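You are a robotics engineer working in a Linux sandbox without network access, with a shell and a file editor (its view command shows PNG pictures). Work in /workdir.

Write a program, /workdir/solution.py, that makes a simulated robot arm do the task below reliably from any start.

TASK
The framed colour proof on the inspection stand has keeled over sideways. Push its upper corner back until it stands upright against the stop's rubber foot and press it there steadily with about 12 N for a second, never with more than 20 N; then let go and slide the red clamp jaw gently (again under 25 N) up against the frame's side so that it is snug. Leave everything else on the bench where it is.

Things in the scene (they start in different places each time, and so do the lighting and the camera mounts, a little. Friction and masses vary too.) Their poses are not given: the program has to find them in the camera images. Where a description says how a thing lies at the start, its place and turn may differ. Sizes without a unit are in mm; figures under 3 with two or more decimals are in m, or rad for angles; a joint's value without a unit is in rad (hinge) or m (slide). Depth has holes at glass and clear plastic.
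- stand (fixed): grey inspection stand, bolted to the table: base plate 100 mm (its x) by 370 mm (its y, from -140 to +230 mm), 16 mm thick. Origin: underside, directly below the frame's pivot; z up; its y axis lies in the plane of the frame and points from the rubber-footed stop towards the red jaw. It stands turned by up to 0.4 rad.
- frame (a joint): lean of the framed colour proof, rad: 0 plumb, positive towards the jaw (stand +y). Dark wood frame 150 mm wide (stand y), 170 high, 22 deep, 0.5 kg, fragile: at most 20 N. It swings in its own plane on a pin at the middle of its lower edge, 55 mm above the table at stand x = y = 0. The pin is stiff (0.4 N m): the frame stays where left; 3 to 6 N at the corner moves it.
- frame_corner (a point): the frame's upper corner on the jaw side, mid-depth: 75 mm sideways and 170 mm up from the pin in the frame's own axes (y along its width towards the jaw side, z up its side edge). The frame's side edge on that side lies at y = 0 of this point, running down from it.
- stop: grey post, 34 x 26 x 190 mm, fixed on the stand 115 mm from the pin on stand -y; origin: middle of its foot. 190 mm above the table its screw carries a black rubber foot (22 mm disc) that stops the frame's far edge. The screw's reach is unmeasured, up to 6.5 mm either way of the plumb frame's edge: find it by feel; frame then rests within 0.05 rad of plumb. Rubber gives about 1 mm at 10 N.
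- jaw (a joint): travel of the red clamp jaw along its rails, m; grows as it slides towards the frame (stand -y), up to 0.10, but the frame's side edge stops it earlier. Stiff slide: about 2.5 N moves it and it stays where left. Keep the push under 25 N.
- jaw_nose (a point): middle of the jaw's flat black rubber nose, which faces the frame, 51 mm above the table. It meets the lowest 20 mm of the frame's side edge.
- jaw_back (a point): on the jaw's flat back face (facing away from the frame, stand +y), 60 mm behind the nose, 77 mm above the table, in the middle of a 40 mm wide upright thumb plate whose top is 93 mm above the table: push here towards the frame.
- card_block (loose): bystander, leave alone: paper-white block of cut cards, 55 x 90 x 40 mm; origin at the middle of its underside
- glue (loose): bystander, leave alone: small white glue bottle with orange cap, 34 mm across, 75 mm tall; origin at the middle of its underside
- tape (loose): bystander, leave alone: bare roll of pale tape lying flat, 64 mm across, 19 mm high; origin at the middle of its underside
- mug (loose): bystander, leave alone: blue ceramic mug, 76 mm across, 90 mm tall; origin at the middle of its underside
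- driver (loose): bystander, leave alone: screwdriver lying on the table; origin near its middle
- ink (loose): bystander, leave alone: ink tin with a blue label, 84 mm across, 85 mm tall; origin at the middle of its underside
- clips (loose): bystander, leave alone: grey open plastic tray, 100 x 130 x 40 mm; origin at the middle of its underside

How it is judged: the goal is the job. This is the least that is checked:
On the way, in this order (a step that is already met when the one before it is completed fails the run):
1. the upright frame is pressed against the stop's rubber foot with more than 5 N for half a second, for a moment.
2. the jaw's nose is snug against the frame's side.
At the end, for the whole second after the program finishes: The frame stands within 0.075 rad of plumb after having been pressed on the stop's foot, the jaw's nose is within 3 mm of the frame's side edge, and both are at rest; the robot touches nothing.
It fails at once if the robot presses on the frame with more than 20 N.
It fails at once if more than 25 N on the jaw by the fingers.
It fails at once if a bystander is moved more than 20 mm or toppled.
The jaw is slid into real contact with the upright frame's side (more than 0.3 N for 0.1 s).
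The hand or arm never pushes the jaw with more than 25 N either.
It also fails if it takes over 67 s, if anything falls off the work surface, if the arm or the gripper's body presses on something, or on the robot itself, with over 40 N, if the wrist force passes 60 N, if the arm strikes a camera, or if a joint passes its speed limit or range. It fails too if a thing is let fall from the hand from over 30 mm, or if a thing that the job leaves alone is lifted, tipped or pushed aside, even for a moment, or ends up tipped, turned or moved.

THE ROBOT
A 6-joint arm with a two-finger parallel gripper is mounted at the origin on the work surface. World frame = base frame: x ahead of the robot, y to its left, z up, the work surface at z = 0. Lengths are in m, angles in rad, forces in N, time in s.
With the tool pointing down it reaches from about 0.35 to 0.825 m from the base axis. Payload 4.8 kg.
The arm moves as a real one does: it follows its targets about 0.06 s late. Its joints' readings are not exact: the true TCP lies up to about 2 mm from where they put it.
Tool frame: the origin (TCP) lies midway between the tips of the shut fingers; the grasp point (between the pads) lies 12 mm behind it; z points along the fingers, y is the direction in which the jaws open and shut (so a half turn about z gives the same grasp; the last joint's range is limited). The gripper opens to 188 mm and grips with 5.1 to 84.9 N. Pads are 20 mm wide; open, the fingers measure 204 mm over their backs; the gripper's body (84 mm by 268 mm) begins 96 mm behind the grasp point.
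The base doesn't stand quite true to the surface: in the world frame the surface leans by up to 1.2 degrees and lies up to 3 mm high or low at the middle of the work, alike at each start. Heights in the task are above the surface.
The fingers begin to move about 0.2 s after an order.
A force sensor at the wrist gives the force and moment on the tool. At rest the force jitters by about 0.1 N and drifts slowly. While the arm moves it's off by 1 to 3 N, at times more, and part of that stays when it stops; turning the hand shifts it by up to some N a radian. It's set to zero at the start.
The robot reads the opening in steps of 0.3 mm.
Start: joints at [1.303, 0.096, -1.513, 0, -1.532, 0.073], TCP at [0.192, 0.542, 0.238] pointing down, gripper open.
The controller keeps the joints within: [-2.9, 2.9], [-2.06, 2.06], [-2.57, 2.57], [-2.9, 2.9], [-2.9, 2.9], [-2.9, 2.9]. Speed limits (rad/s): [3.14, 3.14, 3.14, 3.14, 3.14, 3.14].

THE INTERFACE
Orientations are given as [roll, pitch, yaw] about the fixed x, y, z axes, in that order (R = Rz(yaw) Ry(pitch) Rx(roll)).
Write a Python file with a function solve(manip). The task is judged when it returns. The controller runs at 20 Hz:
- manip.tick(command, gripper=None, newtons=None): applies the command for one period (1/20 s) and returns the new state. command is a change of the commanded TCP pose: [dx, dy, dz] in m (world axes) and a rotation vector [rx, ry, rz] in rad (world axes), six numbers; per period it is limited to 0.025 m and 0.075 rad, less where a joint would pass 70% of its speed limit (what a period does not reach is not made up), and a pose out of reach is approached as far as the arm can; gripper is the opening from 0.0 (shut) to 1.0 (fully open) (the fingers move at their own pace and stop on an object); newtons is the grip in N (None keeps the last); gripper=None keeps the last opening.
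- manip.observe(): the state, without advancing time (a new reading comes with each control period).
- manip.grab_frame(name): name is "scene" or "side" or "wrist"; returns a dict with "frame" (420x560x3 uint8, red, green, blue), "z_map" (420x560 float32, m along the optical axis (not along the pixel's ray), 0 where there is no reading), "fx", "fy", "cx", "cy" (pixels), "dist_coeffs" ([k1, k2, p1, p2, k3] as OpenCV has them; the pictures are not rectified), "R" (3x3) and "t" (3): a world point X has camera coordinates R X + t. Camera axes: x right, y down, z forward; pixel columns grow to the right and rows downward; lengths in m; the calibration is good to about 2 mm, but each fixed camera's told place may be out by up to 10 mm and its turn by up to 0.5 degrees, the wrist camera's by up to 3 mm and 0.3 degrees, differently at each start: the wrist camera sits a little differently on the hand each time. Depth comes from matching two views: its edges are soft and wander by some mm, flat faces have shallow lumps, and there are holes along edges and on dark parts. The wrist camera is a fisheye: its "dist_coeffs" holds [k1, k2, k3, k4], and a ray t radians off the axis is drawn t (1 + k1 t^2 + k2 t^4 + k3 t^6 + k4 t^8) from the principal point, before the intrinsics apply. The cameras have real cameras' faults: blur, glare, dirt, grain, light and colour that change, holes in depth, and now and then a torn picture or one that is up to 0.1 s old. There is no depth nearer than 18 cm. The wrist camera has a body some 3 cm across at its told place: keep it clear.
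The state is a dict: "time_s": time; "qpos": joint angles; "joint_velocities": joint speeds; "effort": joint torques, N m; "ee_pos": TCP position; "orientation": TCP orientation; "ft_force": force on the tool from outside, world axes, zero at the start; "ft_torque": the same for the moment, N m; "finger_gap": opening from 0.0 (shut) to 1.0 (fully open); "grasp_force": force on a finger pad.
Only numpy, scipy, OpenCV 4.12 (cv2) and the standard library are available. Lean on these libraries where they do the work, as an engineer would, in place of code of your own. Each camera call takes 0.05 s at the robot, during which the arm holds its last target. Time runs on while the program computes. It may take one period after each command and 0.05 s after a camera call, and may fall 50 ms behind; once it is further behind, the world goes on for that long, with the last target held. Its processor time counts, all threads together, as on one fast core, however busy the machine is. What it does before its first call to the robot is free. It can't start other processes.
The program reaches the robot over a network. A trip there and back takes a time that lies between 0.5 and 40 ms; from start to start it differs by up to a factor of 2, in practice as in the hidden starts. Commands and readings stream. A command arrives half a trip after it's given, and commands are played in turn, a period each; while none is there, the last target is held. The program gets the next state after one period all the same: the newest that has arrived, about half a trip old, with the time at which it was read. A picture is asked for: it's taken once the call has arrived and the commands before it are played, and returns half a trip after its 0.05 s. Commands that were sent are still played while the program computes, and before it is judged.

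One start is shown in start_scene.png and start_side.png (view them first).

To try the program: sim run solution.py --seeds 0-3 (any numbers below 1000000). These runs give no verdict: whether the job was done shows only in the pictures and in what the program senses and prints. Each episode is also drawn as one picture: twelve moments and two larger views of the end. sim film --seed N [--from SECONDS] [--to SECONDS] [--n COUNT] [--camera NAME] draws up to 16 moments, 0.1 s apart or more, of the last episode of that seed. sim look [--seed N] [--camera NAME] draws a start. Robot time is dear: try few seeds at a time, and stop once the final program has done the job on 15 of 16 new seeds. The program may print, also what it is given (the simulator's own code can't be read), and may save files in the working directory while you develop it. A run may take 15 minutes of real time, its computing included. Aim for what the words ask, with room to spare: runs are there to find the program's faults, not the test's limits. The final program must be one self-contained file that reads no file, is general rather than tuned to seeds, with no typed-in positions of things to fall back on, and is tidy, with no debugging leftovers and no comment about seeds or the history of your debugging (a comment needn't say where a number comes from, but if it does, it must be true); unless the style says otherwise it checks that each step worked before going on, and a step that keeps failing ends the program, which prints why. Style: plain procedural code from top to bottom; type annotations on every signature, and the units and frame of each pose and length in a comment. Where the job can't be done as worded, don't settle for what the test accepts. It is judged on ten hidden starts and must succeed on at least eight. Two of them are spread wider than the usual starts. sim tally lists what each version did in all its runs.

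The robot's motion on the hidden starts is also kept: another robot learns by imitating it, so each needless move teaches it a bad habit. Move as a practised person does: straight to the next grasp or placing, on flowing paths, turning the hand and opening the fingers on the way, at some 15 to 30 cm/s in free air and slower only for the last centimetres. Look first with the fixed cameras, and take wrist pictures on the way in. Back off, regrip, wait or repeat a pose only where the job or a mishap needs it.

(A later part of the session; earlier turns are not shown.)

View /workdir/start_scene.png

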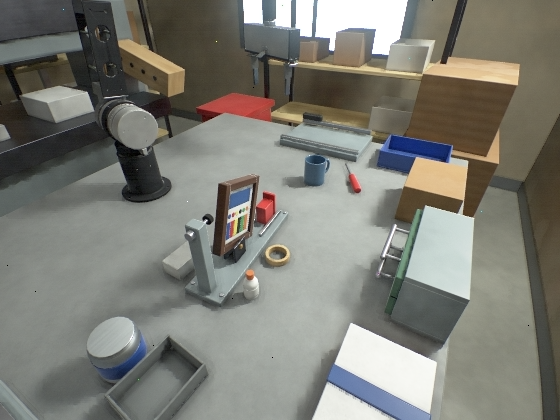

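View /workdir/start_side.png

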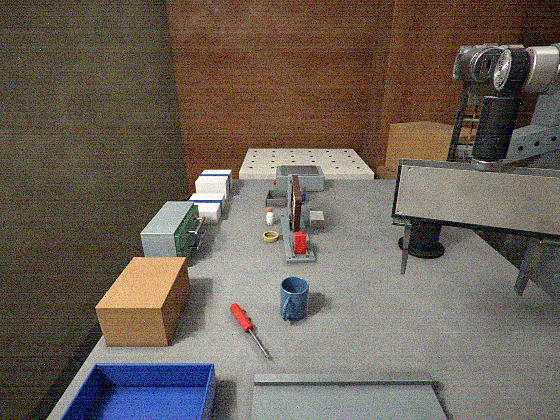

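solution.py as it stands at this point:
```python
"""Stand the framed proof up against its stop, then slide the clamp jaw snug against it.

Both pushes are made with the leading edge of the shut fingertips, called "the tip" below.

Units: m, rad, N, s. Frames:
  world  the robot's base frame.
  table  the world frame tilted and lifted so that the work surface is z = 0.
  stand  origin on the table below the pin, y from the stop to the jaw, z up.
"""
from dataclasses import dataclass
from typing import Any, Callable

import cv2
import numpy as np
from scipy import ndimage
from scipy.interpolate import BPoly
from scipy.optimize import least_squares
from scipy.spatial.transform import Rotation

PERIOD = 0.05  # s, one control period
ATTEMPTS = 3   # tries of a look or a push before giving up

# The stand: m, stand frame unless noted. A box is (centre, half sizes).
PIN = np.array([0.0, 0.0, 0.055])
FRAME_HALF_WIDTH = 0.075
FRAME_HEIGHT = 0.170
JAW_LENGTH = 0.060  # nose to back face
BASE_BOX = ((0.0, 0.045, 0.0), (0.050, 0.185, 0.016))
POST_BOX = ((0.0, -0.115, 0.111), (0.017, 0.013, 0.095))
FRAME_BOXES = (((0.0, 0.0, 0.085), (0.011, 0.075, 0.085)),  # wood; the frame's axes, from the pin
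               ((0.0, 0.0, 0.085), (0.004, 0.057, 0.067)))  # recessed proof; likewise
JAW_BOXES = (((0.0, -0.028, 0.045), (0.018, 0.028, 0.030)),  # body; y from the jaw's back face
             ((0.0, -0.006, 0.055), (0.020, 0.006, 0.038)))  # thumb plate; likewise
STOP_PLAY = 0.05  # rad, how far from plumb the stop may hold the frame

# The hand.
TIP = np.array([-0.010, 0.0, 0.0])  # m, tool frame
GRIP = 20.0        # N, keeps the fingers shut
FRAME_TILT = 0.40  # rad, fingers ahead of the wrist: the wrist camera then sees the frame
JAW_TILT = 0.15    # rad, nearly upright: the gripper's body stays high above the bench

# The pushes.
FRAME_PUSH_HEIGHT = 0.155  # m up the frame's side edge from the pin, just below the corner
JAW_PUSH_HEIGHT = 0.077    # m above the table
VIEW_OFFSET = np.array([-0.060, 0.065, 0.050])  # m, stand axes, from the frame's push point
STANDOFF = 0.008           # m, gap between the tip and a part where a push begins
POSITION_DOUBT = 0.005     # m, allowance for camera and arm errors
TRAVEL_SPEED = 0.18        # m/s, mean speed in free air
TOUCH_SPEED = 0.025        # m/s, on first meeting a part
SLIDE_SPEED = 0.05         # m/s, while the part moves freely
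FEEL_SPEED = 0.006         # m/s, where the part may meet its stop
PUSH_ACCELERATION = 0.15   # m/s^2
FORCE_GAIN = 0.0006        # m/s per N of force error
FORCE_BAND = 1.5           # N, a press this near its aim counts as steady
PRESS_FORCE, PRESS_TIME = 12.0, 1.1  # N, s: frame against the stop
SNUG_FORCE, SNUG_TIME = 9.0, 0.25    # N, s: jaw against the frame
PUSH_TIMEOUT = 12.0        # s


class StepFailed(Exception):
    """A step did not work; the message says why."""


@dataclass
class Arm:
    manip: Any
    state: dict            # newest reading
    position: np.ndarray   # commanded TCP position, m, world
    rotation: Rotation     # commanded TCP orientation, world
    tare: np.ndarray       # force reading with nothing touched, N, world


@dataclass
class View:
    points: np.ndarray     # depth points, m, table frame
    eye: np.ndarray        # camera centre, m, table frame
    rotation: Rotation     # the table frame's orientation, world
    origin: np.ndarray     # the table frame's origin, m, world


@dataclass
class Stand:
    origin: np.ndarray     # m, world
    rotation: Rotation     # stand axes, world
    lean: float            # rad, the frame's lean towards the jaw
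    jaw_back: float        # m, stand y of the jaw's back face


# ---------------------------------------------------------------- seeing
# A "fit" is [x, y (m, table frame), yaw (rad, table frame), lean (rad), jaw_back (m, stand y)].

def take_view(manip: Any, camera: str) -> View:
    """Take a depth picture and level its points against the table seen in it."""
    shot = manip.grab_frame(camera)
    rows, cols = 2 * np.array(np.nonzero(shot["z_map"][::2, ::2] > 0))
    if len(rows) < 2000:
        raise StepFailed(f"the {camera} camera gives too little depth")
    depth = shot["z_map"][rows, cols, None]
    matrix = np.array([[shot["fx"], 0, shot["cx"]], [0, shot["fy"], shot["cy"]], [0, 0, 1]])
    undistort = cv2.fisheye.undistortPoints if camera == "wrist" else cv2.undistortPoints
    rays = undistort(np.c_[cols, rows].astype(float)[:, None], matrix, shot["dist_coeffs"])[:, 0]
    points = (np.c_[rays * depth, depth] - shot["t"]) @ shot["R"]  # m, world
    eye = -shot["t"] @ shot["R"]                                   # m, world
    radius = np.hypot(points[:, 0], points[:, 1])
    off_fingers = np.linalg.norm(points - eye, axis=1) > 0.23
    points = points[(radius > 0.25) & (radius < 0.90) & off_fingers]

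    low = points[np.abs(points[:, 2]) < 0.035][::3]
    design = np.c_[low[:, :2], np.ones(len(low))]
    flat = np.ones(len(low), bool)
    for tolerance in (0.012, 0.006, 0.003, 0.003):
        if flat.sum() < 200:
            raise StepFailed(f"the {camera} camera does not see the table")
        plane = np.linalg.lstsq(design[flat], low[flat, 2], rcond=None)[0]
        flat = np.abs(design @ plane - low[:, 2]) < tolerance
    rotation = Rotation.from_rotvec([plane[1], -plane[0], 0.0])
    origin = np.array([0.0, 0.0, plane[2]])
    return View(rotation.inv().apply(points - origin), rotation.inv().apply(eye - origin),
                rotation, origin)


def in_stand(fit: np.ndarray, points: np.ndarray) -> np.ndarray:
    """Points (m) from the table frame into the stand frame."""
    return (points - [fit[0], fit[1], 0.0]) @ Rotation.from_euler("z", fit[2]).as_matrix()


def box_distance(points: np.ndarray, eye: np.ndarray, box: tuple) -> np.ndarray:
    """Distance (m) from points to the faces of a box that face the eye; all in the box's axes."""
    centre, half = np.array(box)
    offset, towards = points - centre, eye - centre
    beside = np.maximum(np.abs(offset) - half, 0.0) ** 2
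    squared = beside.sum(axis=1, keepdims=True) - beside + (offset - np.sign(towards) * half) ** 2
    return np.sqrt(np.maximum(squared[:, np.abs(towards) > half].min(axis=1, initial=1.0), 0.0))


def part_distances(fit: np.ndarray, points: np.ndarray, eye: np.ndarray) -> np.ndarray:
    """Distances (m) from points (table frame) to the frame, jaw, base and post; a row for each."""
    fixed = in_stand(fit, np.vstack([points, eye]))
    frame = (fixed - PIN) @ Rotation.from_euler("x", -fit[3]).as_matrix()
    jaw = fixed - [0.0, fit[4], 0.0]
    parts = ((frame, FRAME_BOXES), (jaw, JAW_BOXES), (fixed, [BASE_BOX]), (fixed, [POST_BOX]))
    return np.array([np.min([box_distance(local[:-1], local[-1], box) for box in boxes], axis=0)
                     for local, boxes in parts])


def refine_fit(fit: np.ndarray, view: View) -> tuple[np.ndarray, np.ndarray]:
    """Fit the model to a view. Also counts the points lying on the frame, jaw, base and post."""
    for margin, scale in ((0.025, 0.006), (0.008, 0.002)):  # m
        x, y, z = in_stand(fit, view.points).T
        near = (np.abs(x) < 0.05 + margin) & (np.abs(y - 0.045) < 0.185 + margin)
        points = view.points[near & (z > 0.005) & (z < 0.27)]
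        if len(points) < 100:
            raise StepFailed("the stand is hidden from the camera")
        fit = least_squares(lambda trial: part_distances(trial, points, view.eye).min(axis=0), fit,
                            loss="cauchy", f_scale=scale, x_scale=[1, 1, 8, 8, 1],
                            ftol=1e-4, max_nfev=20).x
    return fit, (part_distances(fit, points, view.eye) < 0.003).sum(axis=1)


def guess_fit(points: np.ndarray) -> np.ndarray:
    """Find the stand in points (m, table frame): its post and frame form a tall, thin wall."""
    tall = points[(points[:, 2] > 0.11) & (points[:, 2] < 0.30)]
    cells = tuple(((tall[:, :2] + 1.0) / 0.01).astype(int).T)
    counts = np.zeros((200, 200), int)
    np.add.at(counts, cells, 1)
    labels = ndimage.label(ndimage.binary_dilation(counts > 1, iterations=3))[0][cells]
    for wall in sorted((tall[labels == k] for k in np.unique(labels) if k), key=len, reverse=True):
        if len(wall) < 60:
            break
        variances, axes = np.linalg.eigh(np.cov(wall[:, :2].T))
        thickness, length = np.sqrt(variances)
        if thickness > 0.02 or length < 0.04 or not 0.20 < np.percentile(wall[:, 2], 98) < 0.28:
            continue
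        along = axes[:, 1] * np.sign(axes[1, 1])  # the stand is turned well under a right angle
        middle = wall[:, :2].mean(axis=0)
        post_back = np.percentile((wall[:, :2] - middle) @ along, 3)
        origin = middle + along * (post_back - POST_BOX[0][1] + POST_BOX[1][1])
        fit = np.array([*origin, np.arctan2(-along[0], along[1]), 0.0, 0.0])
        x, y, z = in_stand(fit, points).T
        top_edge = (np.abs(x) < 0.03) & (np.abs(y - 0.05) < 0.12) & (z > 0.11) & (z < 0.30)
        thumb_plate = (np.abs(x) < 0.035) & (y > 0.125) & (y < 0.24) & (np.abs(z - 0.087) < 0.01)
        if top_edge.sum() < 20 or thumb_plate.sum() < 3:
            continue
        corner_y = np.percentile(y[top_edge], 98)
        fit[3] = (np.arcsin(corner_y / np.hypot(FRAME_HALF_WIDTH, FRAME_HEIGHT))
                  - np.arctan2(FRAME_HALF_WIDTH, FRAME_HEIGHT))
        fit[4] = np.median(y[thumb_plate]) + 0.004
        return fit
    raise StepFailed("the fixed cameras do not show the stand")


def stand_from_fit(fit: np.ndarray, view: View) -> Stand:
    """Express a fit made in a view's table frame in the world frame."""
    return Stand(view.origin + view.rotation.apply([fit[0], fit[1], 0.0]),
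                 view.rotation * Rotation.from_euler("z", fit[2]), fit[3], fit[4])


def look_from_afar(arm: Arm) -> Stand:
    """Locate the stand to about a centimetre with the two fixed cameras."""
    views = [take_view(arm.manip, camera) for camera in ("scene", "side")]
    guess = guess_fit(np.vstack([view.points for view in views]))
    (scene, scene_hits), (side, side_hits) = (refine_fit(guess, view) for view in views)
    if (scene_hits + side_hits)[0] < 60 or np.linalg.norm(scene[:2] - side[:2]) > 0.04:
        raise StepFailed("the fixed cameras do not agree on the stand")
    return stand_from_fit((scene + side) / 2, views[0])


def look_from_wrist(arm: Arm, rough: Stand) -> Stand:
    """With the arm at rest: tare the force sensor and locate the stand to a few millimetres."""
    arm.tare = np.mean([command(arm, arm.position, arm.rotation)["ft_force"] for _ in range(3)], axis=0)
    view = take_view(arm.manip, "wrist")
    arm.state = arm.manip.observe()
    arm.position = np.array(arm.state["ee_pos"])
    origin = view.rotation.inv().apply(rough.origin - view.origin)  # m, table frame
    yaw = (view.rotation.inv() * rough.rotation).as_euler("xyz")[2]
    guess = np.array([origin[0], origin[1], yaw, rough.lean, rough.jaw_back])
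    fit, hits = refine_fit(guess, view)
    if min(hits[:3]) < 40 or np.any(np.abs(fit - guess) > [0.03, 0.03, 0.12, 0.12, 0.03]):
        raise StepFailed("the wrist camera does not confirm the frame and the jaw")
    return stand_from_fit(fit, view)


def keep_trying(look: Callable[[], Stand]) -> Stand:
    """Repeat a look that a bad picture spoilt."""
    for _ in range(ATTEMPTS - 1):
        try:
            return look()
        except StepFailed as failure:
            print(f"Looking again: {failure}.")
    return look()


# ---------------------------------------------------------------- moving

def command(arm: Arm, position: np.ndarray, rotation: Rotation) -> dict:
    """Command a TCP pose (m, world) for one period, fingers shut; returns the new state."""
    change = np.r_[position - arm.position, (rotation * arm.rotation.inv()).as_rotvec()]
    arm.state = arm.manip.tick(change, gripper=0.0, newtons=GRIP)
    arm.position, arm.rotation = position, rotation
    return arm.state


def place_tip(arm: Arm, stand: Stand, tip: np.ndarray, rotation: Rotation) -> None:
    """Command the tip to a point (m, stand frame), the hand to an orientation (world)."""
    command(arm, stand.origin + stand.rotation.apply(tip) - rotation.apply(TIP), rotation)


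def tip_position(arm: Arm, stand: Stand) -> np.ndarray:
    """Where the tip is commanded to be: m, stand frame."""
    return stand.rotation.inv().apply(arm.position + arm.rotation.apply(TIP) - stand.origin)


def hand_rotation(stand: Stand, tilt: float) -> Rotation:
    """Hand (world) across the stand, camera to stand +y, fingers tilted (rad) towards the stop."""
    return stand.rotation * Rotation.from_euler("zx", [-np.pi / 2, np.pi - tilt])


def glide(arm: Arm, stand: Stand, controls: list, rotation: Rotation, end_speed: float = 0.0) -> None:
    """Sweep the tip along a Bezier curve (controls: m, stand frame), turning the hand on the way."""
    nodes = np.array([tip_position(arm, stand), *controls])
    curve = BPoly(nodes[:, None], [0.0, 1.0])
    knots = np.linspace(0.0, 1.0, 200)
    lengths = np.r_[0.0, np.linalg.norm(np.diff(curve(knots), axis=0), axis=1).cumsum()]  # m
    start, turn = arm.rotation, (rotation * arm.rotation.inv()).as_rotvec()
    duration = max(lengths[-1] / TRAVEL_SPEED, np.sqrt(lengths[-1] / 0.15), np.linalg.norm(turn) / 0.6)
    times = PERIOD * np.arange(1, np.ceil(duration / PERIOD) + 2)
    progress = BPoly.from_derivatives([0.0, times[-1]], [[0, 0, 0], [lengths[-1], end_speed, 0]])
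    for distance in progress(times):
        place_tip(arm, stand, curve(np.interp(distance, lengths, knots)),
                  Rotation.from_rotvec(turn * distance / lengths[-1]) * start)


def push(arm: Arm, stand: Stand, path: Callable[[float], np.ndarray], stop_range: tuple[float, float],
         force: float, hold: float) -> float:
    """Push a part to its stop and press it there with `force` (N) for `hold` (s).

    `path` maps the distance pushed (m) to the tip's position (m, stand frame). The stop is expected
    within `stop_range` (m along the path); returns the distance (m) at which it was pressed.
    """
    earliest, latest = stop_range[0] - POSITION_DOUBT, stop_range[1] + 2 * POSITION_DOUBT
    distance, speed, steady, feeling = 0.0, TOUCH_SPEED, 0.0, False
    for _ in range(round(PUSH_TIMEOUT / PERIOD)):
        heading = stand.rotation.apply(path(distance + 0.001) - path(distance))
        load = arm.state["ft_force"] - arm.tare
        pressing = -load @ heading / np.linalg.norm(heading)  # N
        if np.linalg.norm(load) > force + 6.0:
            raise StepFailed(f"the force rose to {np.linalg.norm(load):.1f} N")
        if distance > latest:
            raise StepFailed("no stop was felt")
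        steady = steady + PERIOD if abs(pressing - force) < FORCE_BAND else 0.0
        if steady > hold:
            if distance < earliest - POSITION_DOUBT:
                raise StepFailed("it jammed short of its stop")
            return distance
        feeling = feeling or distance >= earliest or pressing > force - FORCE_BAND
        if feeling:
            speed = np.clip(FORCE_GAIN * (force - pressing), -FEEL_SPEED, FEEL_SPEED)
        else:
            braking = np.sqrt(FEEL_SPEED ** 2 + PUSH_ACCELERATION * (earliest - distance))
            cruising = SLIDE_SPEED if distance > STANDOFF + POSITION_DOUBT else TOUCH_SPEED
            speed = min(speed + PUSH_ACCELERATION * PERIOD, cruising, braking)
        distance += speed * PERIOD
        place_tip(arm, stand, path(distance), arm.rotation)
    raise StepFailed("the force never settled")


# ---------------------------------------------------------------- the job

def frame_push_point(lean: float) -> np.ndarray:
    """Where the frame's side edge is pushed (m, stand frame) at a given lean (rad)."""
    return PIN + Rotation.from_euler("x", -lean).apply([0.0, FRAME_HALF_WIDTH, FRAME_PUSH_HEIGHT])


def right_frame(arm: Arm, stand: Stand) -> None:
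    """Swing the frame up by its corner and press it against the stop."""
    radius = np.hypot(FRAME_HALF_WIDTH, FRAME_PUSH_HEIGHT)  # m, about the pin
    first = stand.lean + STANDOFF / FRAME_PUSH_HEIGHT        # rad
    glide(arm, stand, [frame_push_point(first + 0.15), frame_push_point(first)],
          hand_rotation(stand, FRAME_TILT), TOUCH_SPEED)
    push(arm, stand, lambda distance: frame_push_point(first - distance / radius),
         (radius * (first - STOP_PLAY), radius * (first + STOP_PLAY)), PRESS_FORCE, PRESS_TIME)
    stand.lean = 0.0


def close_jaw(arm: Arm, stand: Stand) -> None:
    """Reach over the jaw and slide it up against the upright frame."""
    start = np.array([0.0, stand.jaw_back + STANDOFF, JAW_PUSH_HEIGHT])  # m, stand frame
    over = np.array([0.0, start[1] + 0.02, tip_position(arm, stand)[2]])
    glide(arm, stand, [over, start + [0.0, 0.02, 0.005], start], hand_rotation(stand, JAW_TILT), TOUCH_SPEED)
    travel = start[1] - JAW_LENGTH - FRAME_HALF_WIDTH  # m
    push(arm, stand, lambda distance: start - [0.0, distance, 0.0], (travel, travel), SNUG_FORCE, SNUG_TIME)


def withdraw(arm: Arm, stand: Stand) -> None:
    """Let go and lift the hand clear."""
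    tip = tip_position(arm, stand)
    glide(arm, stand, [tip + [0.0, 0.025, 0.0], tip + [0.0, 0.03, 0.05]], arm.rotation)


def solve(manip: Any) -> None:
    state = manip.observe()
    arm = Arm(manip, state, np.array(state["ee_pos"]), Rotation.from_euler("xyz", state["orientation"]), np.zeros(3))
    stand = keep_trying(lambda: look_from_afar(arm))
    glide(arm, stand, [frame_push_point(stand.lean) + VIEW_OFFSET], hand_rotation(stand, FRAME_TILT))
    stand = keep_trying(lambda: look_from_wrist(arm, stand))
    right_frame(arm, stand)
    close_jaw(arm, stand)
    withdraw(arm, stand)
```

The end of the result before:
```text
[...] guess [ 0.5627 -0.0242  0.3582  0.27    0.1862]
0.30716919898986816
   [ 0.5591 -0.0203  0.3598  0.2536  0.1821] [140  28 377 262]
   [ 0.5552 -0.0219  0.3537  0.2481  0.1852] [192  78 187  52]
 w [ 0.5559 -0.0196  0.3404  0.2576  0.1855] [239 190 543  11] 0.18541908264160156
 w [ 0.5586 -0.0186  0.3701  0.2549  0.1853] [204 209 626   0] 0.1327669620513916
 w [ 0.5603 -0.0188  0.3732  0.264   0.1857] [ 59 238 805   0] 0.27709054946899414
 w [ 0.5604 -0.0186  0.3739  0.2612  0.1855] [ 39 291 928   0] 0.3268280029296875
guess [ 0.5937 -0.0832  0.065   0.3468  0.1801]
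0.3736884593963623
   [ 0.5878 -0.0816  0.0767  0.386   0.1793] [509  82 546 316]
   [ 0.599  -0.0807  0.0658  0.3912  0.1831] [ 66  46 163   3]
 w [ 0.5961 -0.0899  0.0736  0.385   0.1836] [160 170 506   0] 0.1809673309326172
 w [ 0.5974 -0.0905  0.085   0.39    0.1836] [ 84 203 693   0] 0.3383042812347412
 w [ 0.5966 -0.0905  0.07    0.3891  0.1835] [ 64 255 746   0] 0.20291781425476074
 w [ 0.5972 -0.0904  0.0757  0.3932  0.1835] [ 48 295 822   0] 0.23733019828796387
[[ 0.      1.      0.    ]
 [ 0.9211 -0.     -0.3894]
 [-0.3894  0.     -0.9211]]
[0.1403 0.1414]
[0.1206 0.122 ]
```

```bash
cd /workdir; python3 - <<'E'
s=open('solution.py').read()
a=s.index("        fit = np.array([*origin, np.arctan2"); b=s.index('    raise StepFailed("the fixed cameras do not show')
s=s[:a]+"        return guess_joints(origin, np.arctan2(-along[0], along[1]), points)\n"+s[b:]
s=s.replace('''def guess_fit(''','''def guess_joints(origin: np.ndarray, yaw: float, points: np.ndarray) -> np.ndarray:
    """Make a first fit from the stand's origin (m), its yaw (rad) and points (m), all table frame."""
    x, y, z = in_stand(np.array([origin[0], origin[1], yaw]), points).T
    upper_frame = (np.abs(x) < 0.035) & (np.abs(y - 0.05) < 0.12) & (z > 0.11) & (z < 0.25)
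    thumb_plate = (np.abs(x) < 0.035) & (y > 0.115) & (y < 0.235) & (np.abs(z - 0.087) < 0.008)
    if upper_frame.sum() < 20 or thumb_plate.sum() < 3:
        raise StepFailed("the frame or the jaw is not in the picture")
    corner_y = np.percentile(y[upper_frame], 98)
    lean = (np.arcsin(corner_y / np.hypot(FRAME_HALF_WIDTH, FRAME_HEIGHT))
            - np.arctan2(FRAME_HALF_WIDTH, FRAME_HEIGHT))
    return np.array([origin[0], origin[1], yaw, lean, np.median(y[thumb_plate]) + 0.004])


def guess_fit(''')
s=s.replace('''    guess = np.array([origin[0], origin[1], yaw, rough.lean, rough.jaw_back])
    fit, hits = refine_fit(guess, view)
    if min(hits[:3]) < 40 or np.any(np.abs(fit - guess) > [0.03, 0.03, 0.12, 0.12, 0.03]):''','''    fit, hits = refine_fit(guess_joints(origin, yaw, view.points), view)
    if min(hits[:3]) < 40 or np.linalg.norm(fit[:2] - origin[:2]) > 0.03 or abs(fit[2] - yaw) > 0.1:''')
a=s.index("def solve(")
s=s[:a]+'''def survey(arm: Arm, rough: Stand) -> Stand:
    """Bring the hand up to the frame's corner and measure the stand from there."""
    glide(arm, rough, [frame_push_point(rough.lean) + VIEW_OFFSET], hand_rotation(rough, FRAME_TILT))
    return keep_trying(lambda: look_from_wrist(arm, rough))


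def carry_out(arm: Arm, stand: Stand, step: Callable[[Arm, Stand], None], name: str) -> Stand:
    """Do a push; after a mishap back off, look again and retry. Returns the stand as last measured."""
    for attempt in range(ATTEMPTS):
        if attempt:
            stand = survey(arm, stand)
        try:
            step(arm, stand)
            return stand
        except StepFailed as failure:
            print(f"{name} failed: {failure}.")
            withdraw(arm, stand)
    raise StepFailed(f"{name.lower()} failed {ATTEMPTS} times")


def solve(manip: Any) -> None:
    """Look, right the frame, close the jaw, let go."""
    state = manip.observe()
    arm = Arm(manip, state, np.array(state["ee_pos"]), Rotation.from_euler("xyz", state["orientation"]),
              np.zeros(3))
    try:
        stand = survey(arm, keep_trying(lambda: look_from_afar(arm)))
        stand = carry_out(arm, stand, right_frame, "Righting the frame")
        stand = carry_out(arm, stand, close_jaw, "Closing the jaw")
    except StepFailed as failure:
        print(f"Giving up: {failure}.")
        return
    withdraw(arm, stand)
    print("The frame was pressed against its stop and the jaw is snug.")
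'''
open('solution.py','w').write(s)
E
cat > tail.py <<'E'

# ---- dev instrumentation
import pickle,time
_solve=solve;_push=push;_sff=stand_from_fit;_rf=refine_fit
D={'log':[],'stands':[],'push':[],'shots':[]}
class W:
    def __init__(s,m): s.m=m
    def observe(s): return s.m.observe()
    def grab_frame(s,n):
        f=s.m.grab_frame(n);D['shots'].append((n,f));return f
    def tick(s,c,**k):
        st=s.m.tick(c,**k);D['log'].append(np.r_[st['time_s'],st['ee_pos'],st['ft_force'],c[:3],st['orientation']]);return st
def refine_fit(f,v):
    r=_rf(f,v);print('fit',f.round(3),r[0].round(4),r[1]);return r
def push(arm,stand,path,rng,f,h):
    i=len(D['log']);D['arm']=arm;D['stand']=stand
    try:
        r=_push(arm,stand,path,rng,f,h)
    finally:
        D['push'].append((i,len(D['log']),stand.origin,stand.rotation.as_matrix(),arm.tare))
    L=np.array(D['log'][i:]);F=np.linalg.norm(L[:,4:7]-arm.tare,axis=1)
    print('push t %.1f-%.1f  stop-mid %.1f mm  Fmax %.1f hold %.1f+-%.1f'%(L[0,0],L[-1,0],1e3*(r-np.mean(rng)),F.max(),F[-int(h*20):].mean(),F[-int(h*20):].std()))
    return r
def solve(manip):
    w=W(manip);_solve(w)
    if 'arm' in D:
        arm=D['arm'];st=D['stand'];print('end',arm.state['time_s'])
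        if CHECK:
            glide(arm,st,[np.array([-.06,.15,.26])],hand_rotation(st,.4))
            t=arm.tare;s=look_from_wrist(arm,st);print('CHECK lean %.3f gap %.1f mm'%(s.lean,1e3*(s.jaw_back-.135)),'tare drift',(arm.tare-t).round(1))
    pickle.dump({k:D[k] for k in('log','push','shots')},open('data/r_%d.pkl'%time.time_ns(),'wb'))
CHECK=True
E
cat > pl.py <<'E'
import pickle,glob,sys,numpy as np,cv2
rows=[]
for f in sorted(glob.glob('data/r_*'))[-int(sys.argv[1]):]:
    d=pickle.load(open(f,'rb'));L=np.array(d['log']);_,_,o,R,t=d['push'][0]
    im=np.full((300,1600,3),255,'u1');F=-(L[:,4:7]-t)@R;T=L[:,0]*70
    for y in(0,5,9,12,20):cv2.line(im,(0,250-12*y),(1600,250-12*y),(200,200,200))
    for x in range(23):cv2.line(im,(70*x,0),(70*x,300),(230,230,230))
    v=np.r_[0,np.linalg.norm(np.diff(L[:,1:4],axis=0),axis=1)/np.maximum(np.diff(L[:,0]),.01)]
    for y,c in((F[:,0],(0,0,255)),(-F[:,1],(0,130,0)),(F[:,2],(255,0,0)),(v*50,(0,0,0))):
        cv2.polylines(im,[np.c_[T,250-12*y].astype('i4')],False,c,1,cv2.LINE_AA)
    rows.append(im)
cv2.imwrite('a.png',np.vstack(rows))
E
cat solution.py tail.py > dev.py; sim run dev.py --seeds 1-2; python3 pl.py 2
```

View /workdir/a.png

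```text
seed 1: ran (18.38 s)
  peaks (forces smoothed over 0.04 s; joint_speed as a share of its limit): {'wrist_N': 14.58, 'joint_speed': 0.28}
  printed:
    fit [ 0.563 -0.024  0.358  0.27   0.186] [ 0.5591 -0.0203  0.3598  0.2536  0.1821] [140  28 377 262]
    fit [ 0.563 -0.024  0.358  0.27   0.186] [ 0.5552 -0.0219  0.3537  0.2481  0.1852] [192  78 187  52]
    fit [ 0.557 -0.021  0.357  0.267  0.19 ] [ 0.5592 -0.0183  0.3737  0.2545  0.1853] [269 253 739   0]
    push t 4.0-10.2  stop-mid 5.3 mm  Fmax 14.5 hold 14.0+-0.3
    push t 11.5-15.1  stop-mid 0.7 mm  Fmax 9.0 hold 8.8+-0.1
    The frame was pressed against its stop and the jaw is snug.
    end 15.8
    fit [ 0.559 -0.018  0.374  0.003  0.137] [ 0.5588 -0.0187  0.3638 -0.0052  0.135 ] [256 209 826   4]
    CHECK lean -0.005 gap 0.0 mm tare drift [ 0.1 -0.1  0.1]
seed 2: ran (18.95 s, 0.05 s of it while the program computed)
  peaks (forces smoothed over 0.04 s; joint_speed as a share of its limit): {'wrist_N': 14.56, 'joint_speed': 0.23}
  printed:
    fit [ 0.594 -0.083  0.065  0.347  0.181] [ 0.5878 -0.0816  0.0767  0.386   0.1793] [509  82 546 316]
    fit [ 0.594 -0.083  0.065  0.347  0.181] [ 0.5994 -0.0807  0.0662  0.3915  0.1831] [ 65  46 163   3]
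    fit [ 0.594 -0.081  0.071  0.318  0.178] [ 0.5969 -0.0898  0.0836  0.3863  0.1837] [242 250 651   0]
    push t 4.5-11.0  stop-mid 3.9 mm  Fmax 14.7 hold 14.2+-0.2
    push t 12.4-15.6  stop-mid -0.6 mm  Fmax 8.6 hold 8.4+-0.2
    The frame was pressed against its stop and the jaw is snug.
    end 16.3667
    fit [ 0.597 -0.09   0.084  0.004  0.138] [ 0.5963 -0.0894  0.0764 -0.0082  0.1347] [316 206 824   2]
    CHECK lean -0.008 gap -0.3 mm tare drift [-0.1  0.2 -0.3]
seed 1 drawn, picture: /workdir/pics/film_8_1.png
seed 2 drawn, picture: /workdir/pics/film_8_2.png
2 run
```

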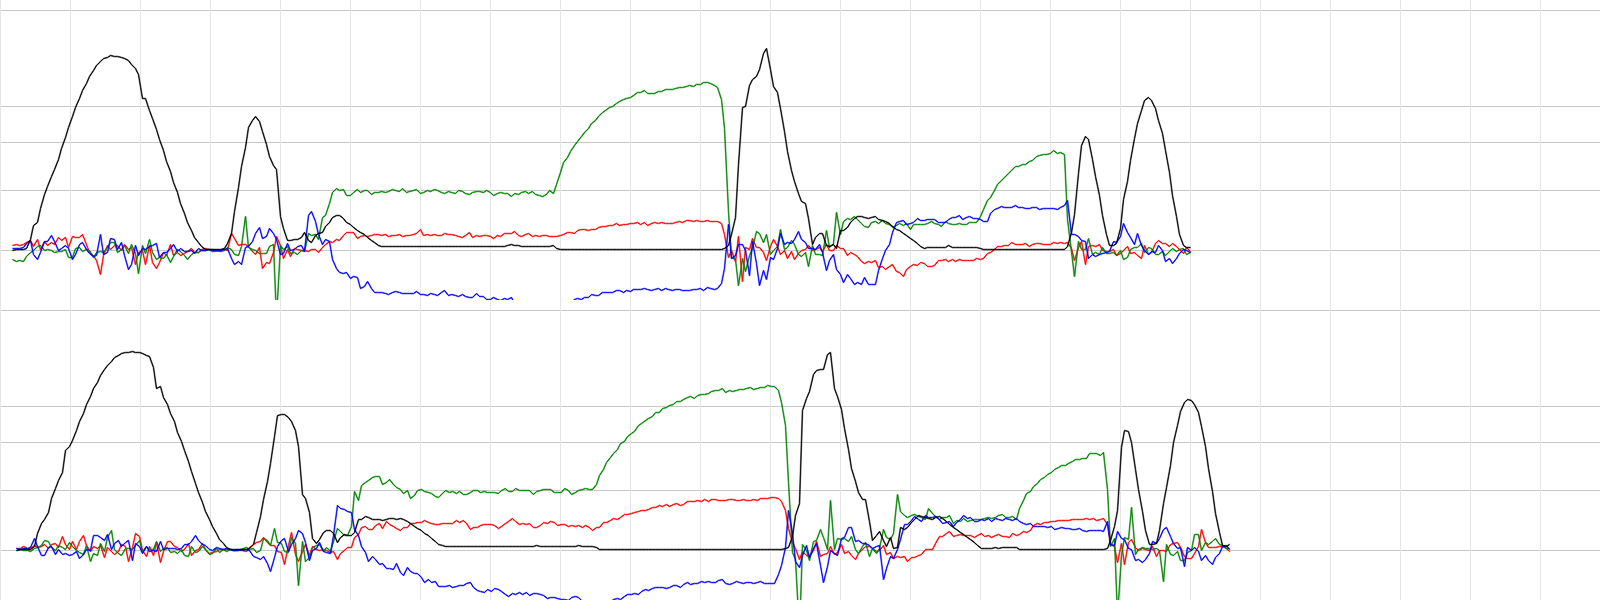

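View /workdir/pics/film_8_2.png

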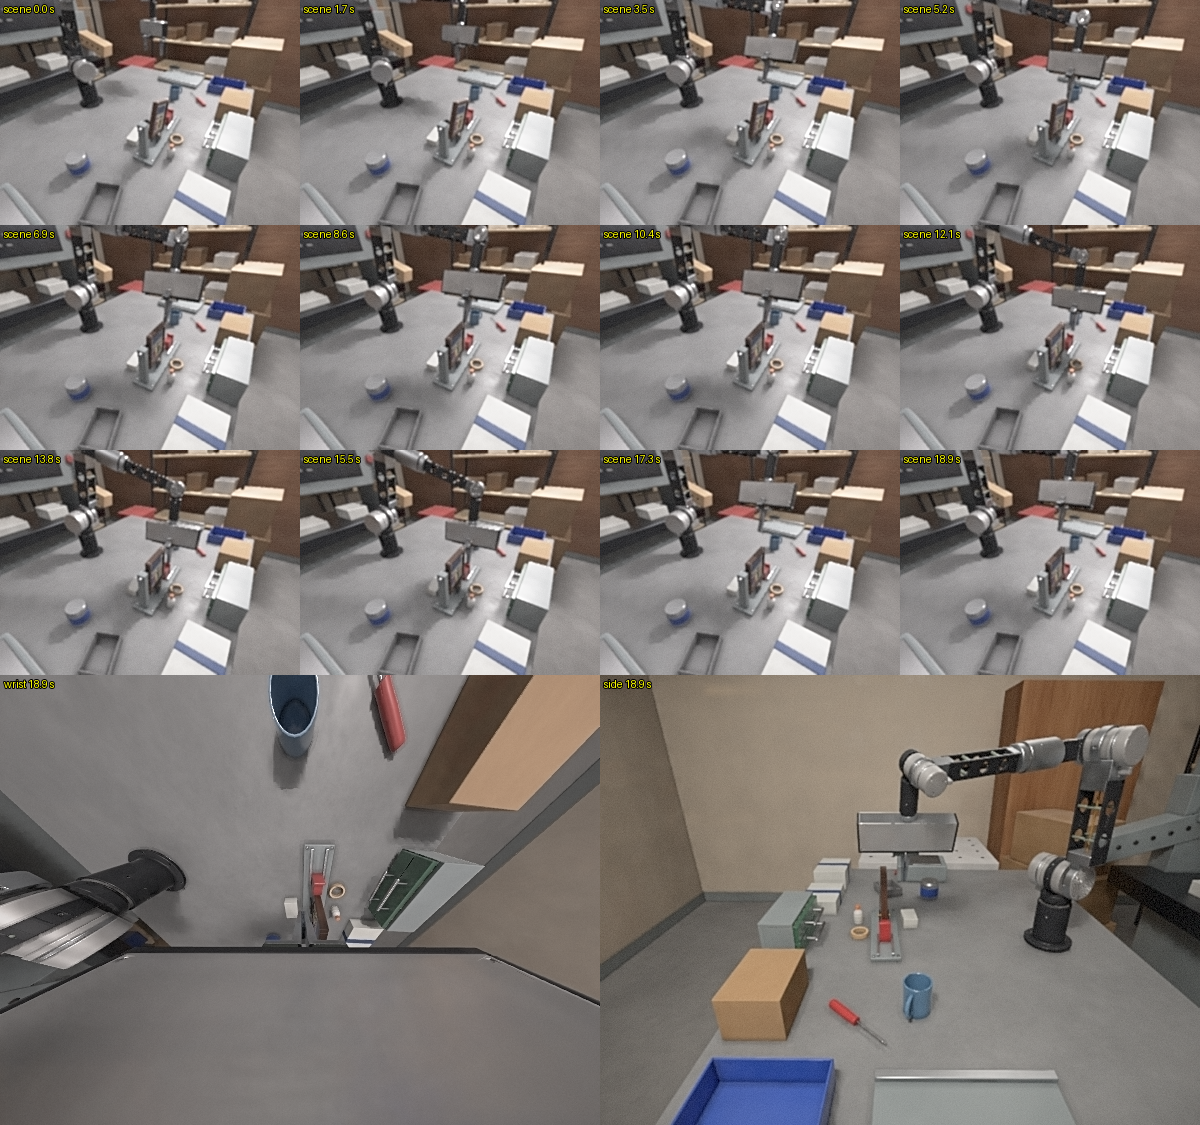

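```bash
cd /workdir; python3 - <<'E'
s=open('solution.py').read()
a=s.index("    nodes = np.array([tip_position"); b=s.index("# ---------------------------------------------------------------- the job")
s=s[:a]+'''    curve = BPoly(np.array([tip_position(arm, stand), *controls])[:, None], [0.0, 1.0])
    length = np.linalg.norm(np.diff(curve(np.linspace(0.0, 1.0, 30)), axis=0), axis=1).sum()  # m
    start, turn = arm.rotation, (rotation * arm.rotation.inv()).as_rotvec()
    duration = max(length / TRAVEL_SPEED, np.sqrt(length / 0.15), np.linalg.norm(turn) / 0.6)  # s
    times = PERIOD * np.arange(1, np.ceil(duration / PERIOD) + 2)
    end_rate = end_speed / np.linalg.norm(curve(1.0, nu=1)) if end_speed else 0.0
    progress = BPoly.from_derivatives([0.0, times[-1]], [[0.0, 0.0, 0.0], [1.0, end_rate, 0.0]])
    for share in progress(times):
        place_tip(arm, stand, curve(share), Rotation.from_rotvec(turn * share) * start)


def push(arm: Arm, stand: Stand, path: Callable[[float], tuple[np.ndarray, np.ndarray]],
         stop_range: tuple[float, float], force: float, hold: float) -> float:
    """Push a part to its stop and press it there with `force` (N) for `hold` (s).

    `path` maps the distance pushed (m) to the tip's position (m) and the pushed face's outward
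    normal, both in the stand frame. The stop is expected within `stop_range` (m along the path).
    The tip gives way along the face, so that friction does not add to the press.
    Returns the distance (m) at which the part was pressed.
    """
    earliest, latest = stop_range[0] - POSITION_DOUBT, stop_range[1] + POSITION_DOUBT + ARM_GIVE
    distance, speed, steady = 0.0, TOUCH_SPEED, 0.0  # m, m/s, s
    sidestep = np.zeros(3)                           # m, stand axes
    for _ in range(round(PUSH_TIMEOUT / PERIOD)):
        normal = path(distance)[1]
        load = stand.rotation.inv().apply(arm.state["ft_force"] - arm.tare)  # N, stand axes
        pressing = load @ normal
        if np.linalg.norm(load) > FORCE_LIMIT:
            raise StepFailed(f"the force rose to {np.linalg.norm(load):.1f} N")
        if distance > latest:
            raise StepFailed("no stop was felt")
        steady = steady + PERIOD if abs(pressing - force) < FORCE_BAND else 0.0
        if steady > hold:
            if distance < earliest - POSITION_DOUBT:
                raise StepFailed("it jammed short of its stop")
            return distance
        if distance >= earliest or pressing > 0.7 * force:
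            speed = np.clip(FORCE_GAIN * (force - pressing), -FEEL_SPEED, FEEL_SPEED)
        else:
            braking = np.sqrt(FEEL_SPEED ** 2 + PUSH_ACCELERATION * (earliest - distance))
            cruising = SLIDE_SPEED if distance > STANDOFF + POSITION_DOUBT else TOUCH_SPEED
            speed = min(speed + PUSH_ACCELERATION * PERIOD, cruising, braking)
        distance += speed * PERIOD
        sidestep += SIDESTEP_GAIN * PERIOD * (load - pressing * normal)
        sidestep = np.clip(sidestep, -SIDESTEP_LIMIT, SIDESTEP_LIMIT)
        place_tip(arm, stand, path(distance)[0] + sidestep, arm.rotation)
    raise StepFailed("the force never settled")


'''+s[b:]
a=s.index("FEEL_SPEED = "); b=s.index("\n\nclass StepFailed")
s=s[:a]+'''FEEL_SPEED = 0.008         # m/s, where the part may meet its stop
PUSH_ACCELERATION = 0.15   # m/s^2
FORCE_GAIN = 0.0009        # m/s per N of force error
SIDESTEP_GAIN = 0.0005     # m/s per N of force along the pushed face
SIDESTEP_LIMIT = 0.003     # m
FORCE_BAND = 1.2           # N, a press this near its aim counts as steady
FORCE_LIMIT = 16.5         # N, a push is broken off above this
PRESS_FORCE, PRESS_TIME = 12.0, 1.1  # N, s: frame against the stop
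SNUG_FORCE, SNUG_TIME = 9.0, 0.25    # N, s: jaw against the frame
PUSH_TIMEOUT = 12.0        # s
'''+s[b:]
s=s.replace("TRAVEL_SPEED = 0.18 ","ARM_GIVE = 0.008           # m, allowance for the arm and the rubber yielding under a press\nTRAVEL_SPEED = 0.18 ")
a=s.index("def frame_push_point"); b=s.index("def withdraw")
s=s[:a]+'''def frame_edge(lean: float) -> tuple[np.ndarray, np.ndarray]:
    """The push point (m) on the frame's side edge and the edge's normal, stand frame, at a lean (rad)."""
    turn = Rotation.from_euler("x", -lean)
    return PIN + turn.apply([0.0, FRAME_HALF_WIDTH, FRAME_PUSH_HEIGHT]), turn.apply(BACKWARDS)


def right_frame(arm: Arm, stand: Stand) -> None:
    """Swing the frame up by its corner and press it against the stop."""
    radius = np.hypot(FRAME_HALF_WIDTH, FRAME_PUSH_HEIGHT)  # m, about the pin
    first = stand.lean + STANDOFF / FRAME_PUSH_HEIGHT       # rad, where the tip joins the arc
    start = frame_edge(first)[0]                            # m, stand frame
    glide(arm, stand, [start + 0.025 * BACKWARDS, start], hand_rotation(stand, FRAME_TILT), TOUCH_SPEED)
    push(arm, stand, lambda distance: frame_edge(first - distance / radius),
         (radius * (first - STOP_PLAY), radius * (first + STOP_PLAY)), PRESS_FORCE, PRESS_TIME)
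    stand.lean = 0.0


def close_jaw(arm: Arm, stand: Stand) -> None:
    """Let go of the frame, reach over the jaw and slide it up against the frame."""
    start = np.array([0.0, stand.jaw_back + STANDOFF, JAW_PUSH_HEIGHT])  # m, stand frame
    behind = start + 0.02 * BACKWARDS                                    # m, stand frame
    above = np.array([0.0, behind[1], tip_position(arm, stand)[2]])      # m, stand frame
    glide(arm, stand, [above, behind, start], hand_rotation(stand, JAW_TILT), TOUCH_SPEED)
    travel = start[1] - JAW_LENGTH - FRAME_HALF_WIDTH                    # m
    push(arm, stand, lambda distance: (start - distance * BACKWARDS, BACKWARDS),
         (travel, travel), SNUG_FORCE, SNUG_TIME)


'''+s[b:]
s=s.replace("frame_push_point(rough.lean)","frame_edge(rough.lean)[0]")
s=s.replace("FRAME_HALF_WIDTH = ","BACKWARDS = np.array([0.0, 1.0, 0.0])  # unit vector, against both pushes\nFRAME_HALF_WIDTH = ",1)
open('solution.py','w').write(s)
E
cat solution.py tail.py > dev.py; sim run dev.py --seeds 3-6; python3 pl.py 4
```

View /workdir/a.png

```text
seed 3: ran (18.22 s, 0.07 s of it while the program computed)
  peaks (forces smoothed over 0.04 s; joint_speed as a share of its limit): {'wrist_N': 12.32, 'joint_speed': 0.24}
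  printed:
    fit [ 0.57  -0.062  0.081  0.219  0.197] [ 0.5652 -0.0601  0.0718  0.2025  0.1933] [485  86 480 291]
    fit [ 0.57  -0.062  0.081  0.219  0.197] [ 0.5642 -0.0589  0.0562  0.2202  0.1965] [ 74  62 172  14]
    fit [ 0.565 -0.059  0.064  0.189  0.196] [ 0.5681 -0.0611  0.0677  0.2036  0.196 ] [281 248 750   0]
    push t 4.3-9.8  stop-mid 7.1 mm  Fmax 12.5 hold 12.3+-0.1
    push t 11.2-14.9  stop-mid 2.6 mm  Fmax 8.4 hold 8.2+-0.1
    The frame was pressed against its stop and the jaw is snug.
    end 15.6333
    fit [ 0.568 -0.061  0.068  0.004  0.137] [ 0.5682 -0.0614  0.068  -0.0049  0.1352] [292 209 813   2]
    CHECK lean -0.005 gap 0.2 mm tare drift [-0.1  0.2 -0.2]
seed 4: ran (18.96 s)
  peaks (forces smoothed over 0.04 s; joint_speed as a share of its limit): {'wrist_N': 11.86, 'joint_speed': 0.19}
  printed:
    fit [ 0.634 -0.081 -0.32   0.241  0.182] [ 0.6291 -0.0793 -0.3298  0.3252  0.1824] [817 140 699 315]
    fit [ 0.634 -0.081 -0.32   0.241  0.182] [ 0.639  -0.0854 -0.3248  0.3154  0.185 ] [217  67 179  51]
    fit [ 0.634 -0.082 -0.327  0.349  0.191] [ 0.6384 -0.0805 -0.3288  0.3285  0.1862] [263 231 689   0]
    push t 4.8-10.7  stop-mid 6.4 mm  Fmax 11.7 hold 11.4+-0.2
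    push t 12.0-15.6  stop-mid 2.5 mm  Fmax 8.2 hold 8.1+-0.1
    The frame was pressed against its stop and the jaw is snug.
    end 16.3833
    fit [ 0.638 -0.08  -0.329  0.002  0.138] [ 0.638  -0.0804 -0.3316 -0.0095  0.1353] [260 205 813   2]
    CHECK lean -0.010 gap 0.3 mm tare drift [-0.3  0.9  0.1]
seed 5: ran (19.54 s)
  peaks (forces smoothed over 0.04 s; joint_speed as a share of its limit): {'wrist_N': 11.93, 'joint_speed': 0.19}
  printed:
    fit [ 0.656 -0.079 -0.155  0.192  0.197] [ 0.6535 -0.0769 -0.1634  0.1935  0.1937] [636 120 600 321]
    fit [ 0.656 -0.079 -0.155  0.192  0.197] [ 0.6572 -0.0714 -0.1632  0.1798  0.1968] [172  63 169  32]
    fit [ 0.655 -0.074 -0.163  0.215  0.202] [ 0.6566 -0.0717 -0.1741  0.1985  0.198 ] [256 224 712   0]
    push t 4.8-10.7  stop-mid 8.4 mm  Fmax 11.9 hold 11.6+-0.3
    push t 12.1-16.2  stop-mid 4.6 mm  Fmax 8.2 hold 8.0+-0.1
    The frame was pressed against its stop and the jaw is snug.
    end 16.9583
    fit [ 0.657 -0.072 -0.174  0.004  0.138] [ 0.6567 -0.0715 -0.1737 -0.007   0.1351] [202 207 802   0]
    CHECK lean -0.007 gap 0.1 mm tare drift [-0.   0.6  0.3]
seed 6: ran (17.42 s)
  peaks (forces smoothed over 0.04 s; joint_speed as a share of its limit): {'wrist_N': 11.94, 'joint_speed': 0.21}
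  printed:
    fit [ 0.504 -0.004 -0.083  0.426  0.199] [ 0.5005 -0.0022 -0.0927  0.4173  0.1859] [496  91 431 242]
    fit [ 0.504 -0.004 -0.083  0.426  0.199] [ 0.5006  0.005  -0.1027  0.4217  0.1898] [ 86  68 198   5]
    fit [ 0.501  0.001 -0.098  0.364  0.187] [ 0.5028 -0.0037 -0.0972  0.4115  0.1896] [243 241 639   0]
    push t 3.8-9.1  stop-mid 2.6 mm  Fmax 12.0 hold 11.6+-0.2
    push t 10.5-14.1  stop-mid 3.0 mm  Fmax 8.3 hold 8.1+-0.1
    The frame was pressed against its stop and the jaw is snug.
    end 14.8417
    fit [ 0.503 -0.004 -0.097  0.015  0.137] [ 0.5025 -0.0036 -0.0988  0.0083  0.1348] [294 218 827   1]
    CHECK lean 0.008 gap -0.2 mm tare drift [-0.4  0.1  0.1]
seed 3 drawn, picture: /workdir/pics/film_12_3.png
seed 4 drawn, picture: /workdir/pics/film_12_4.png
seed 5 drawn, picture: /workdir/pics/film_12_5.png
seed 6 drawn, picture: /workdir/pics/film_12_6.png
4 run
```

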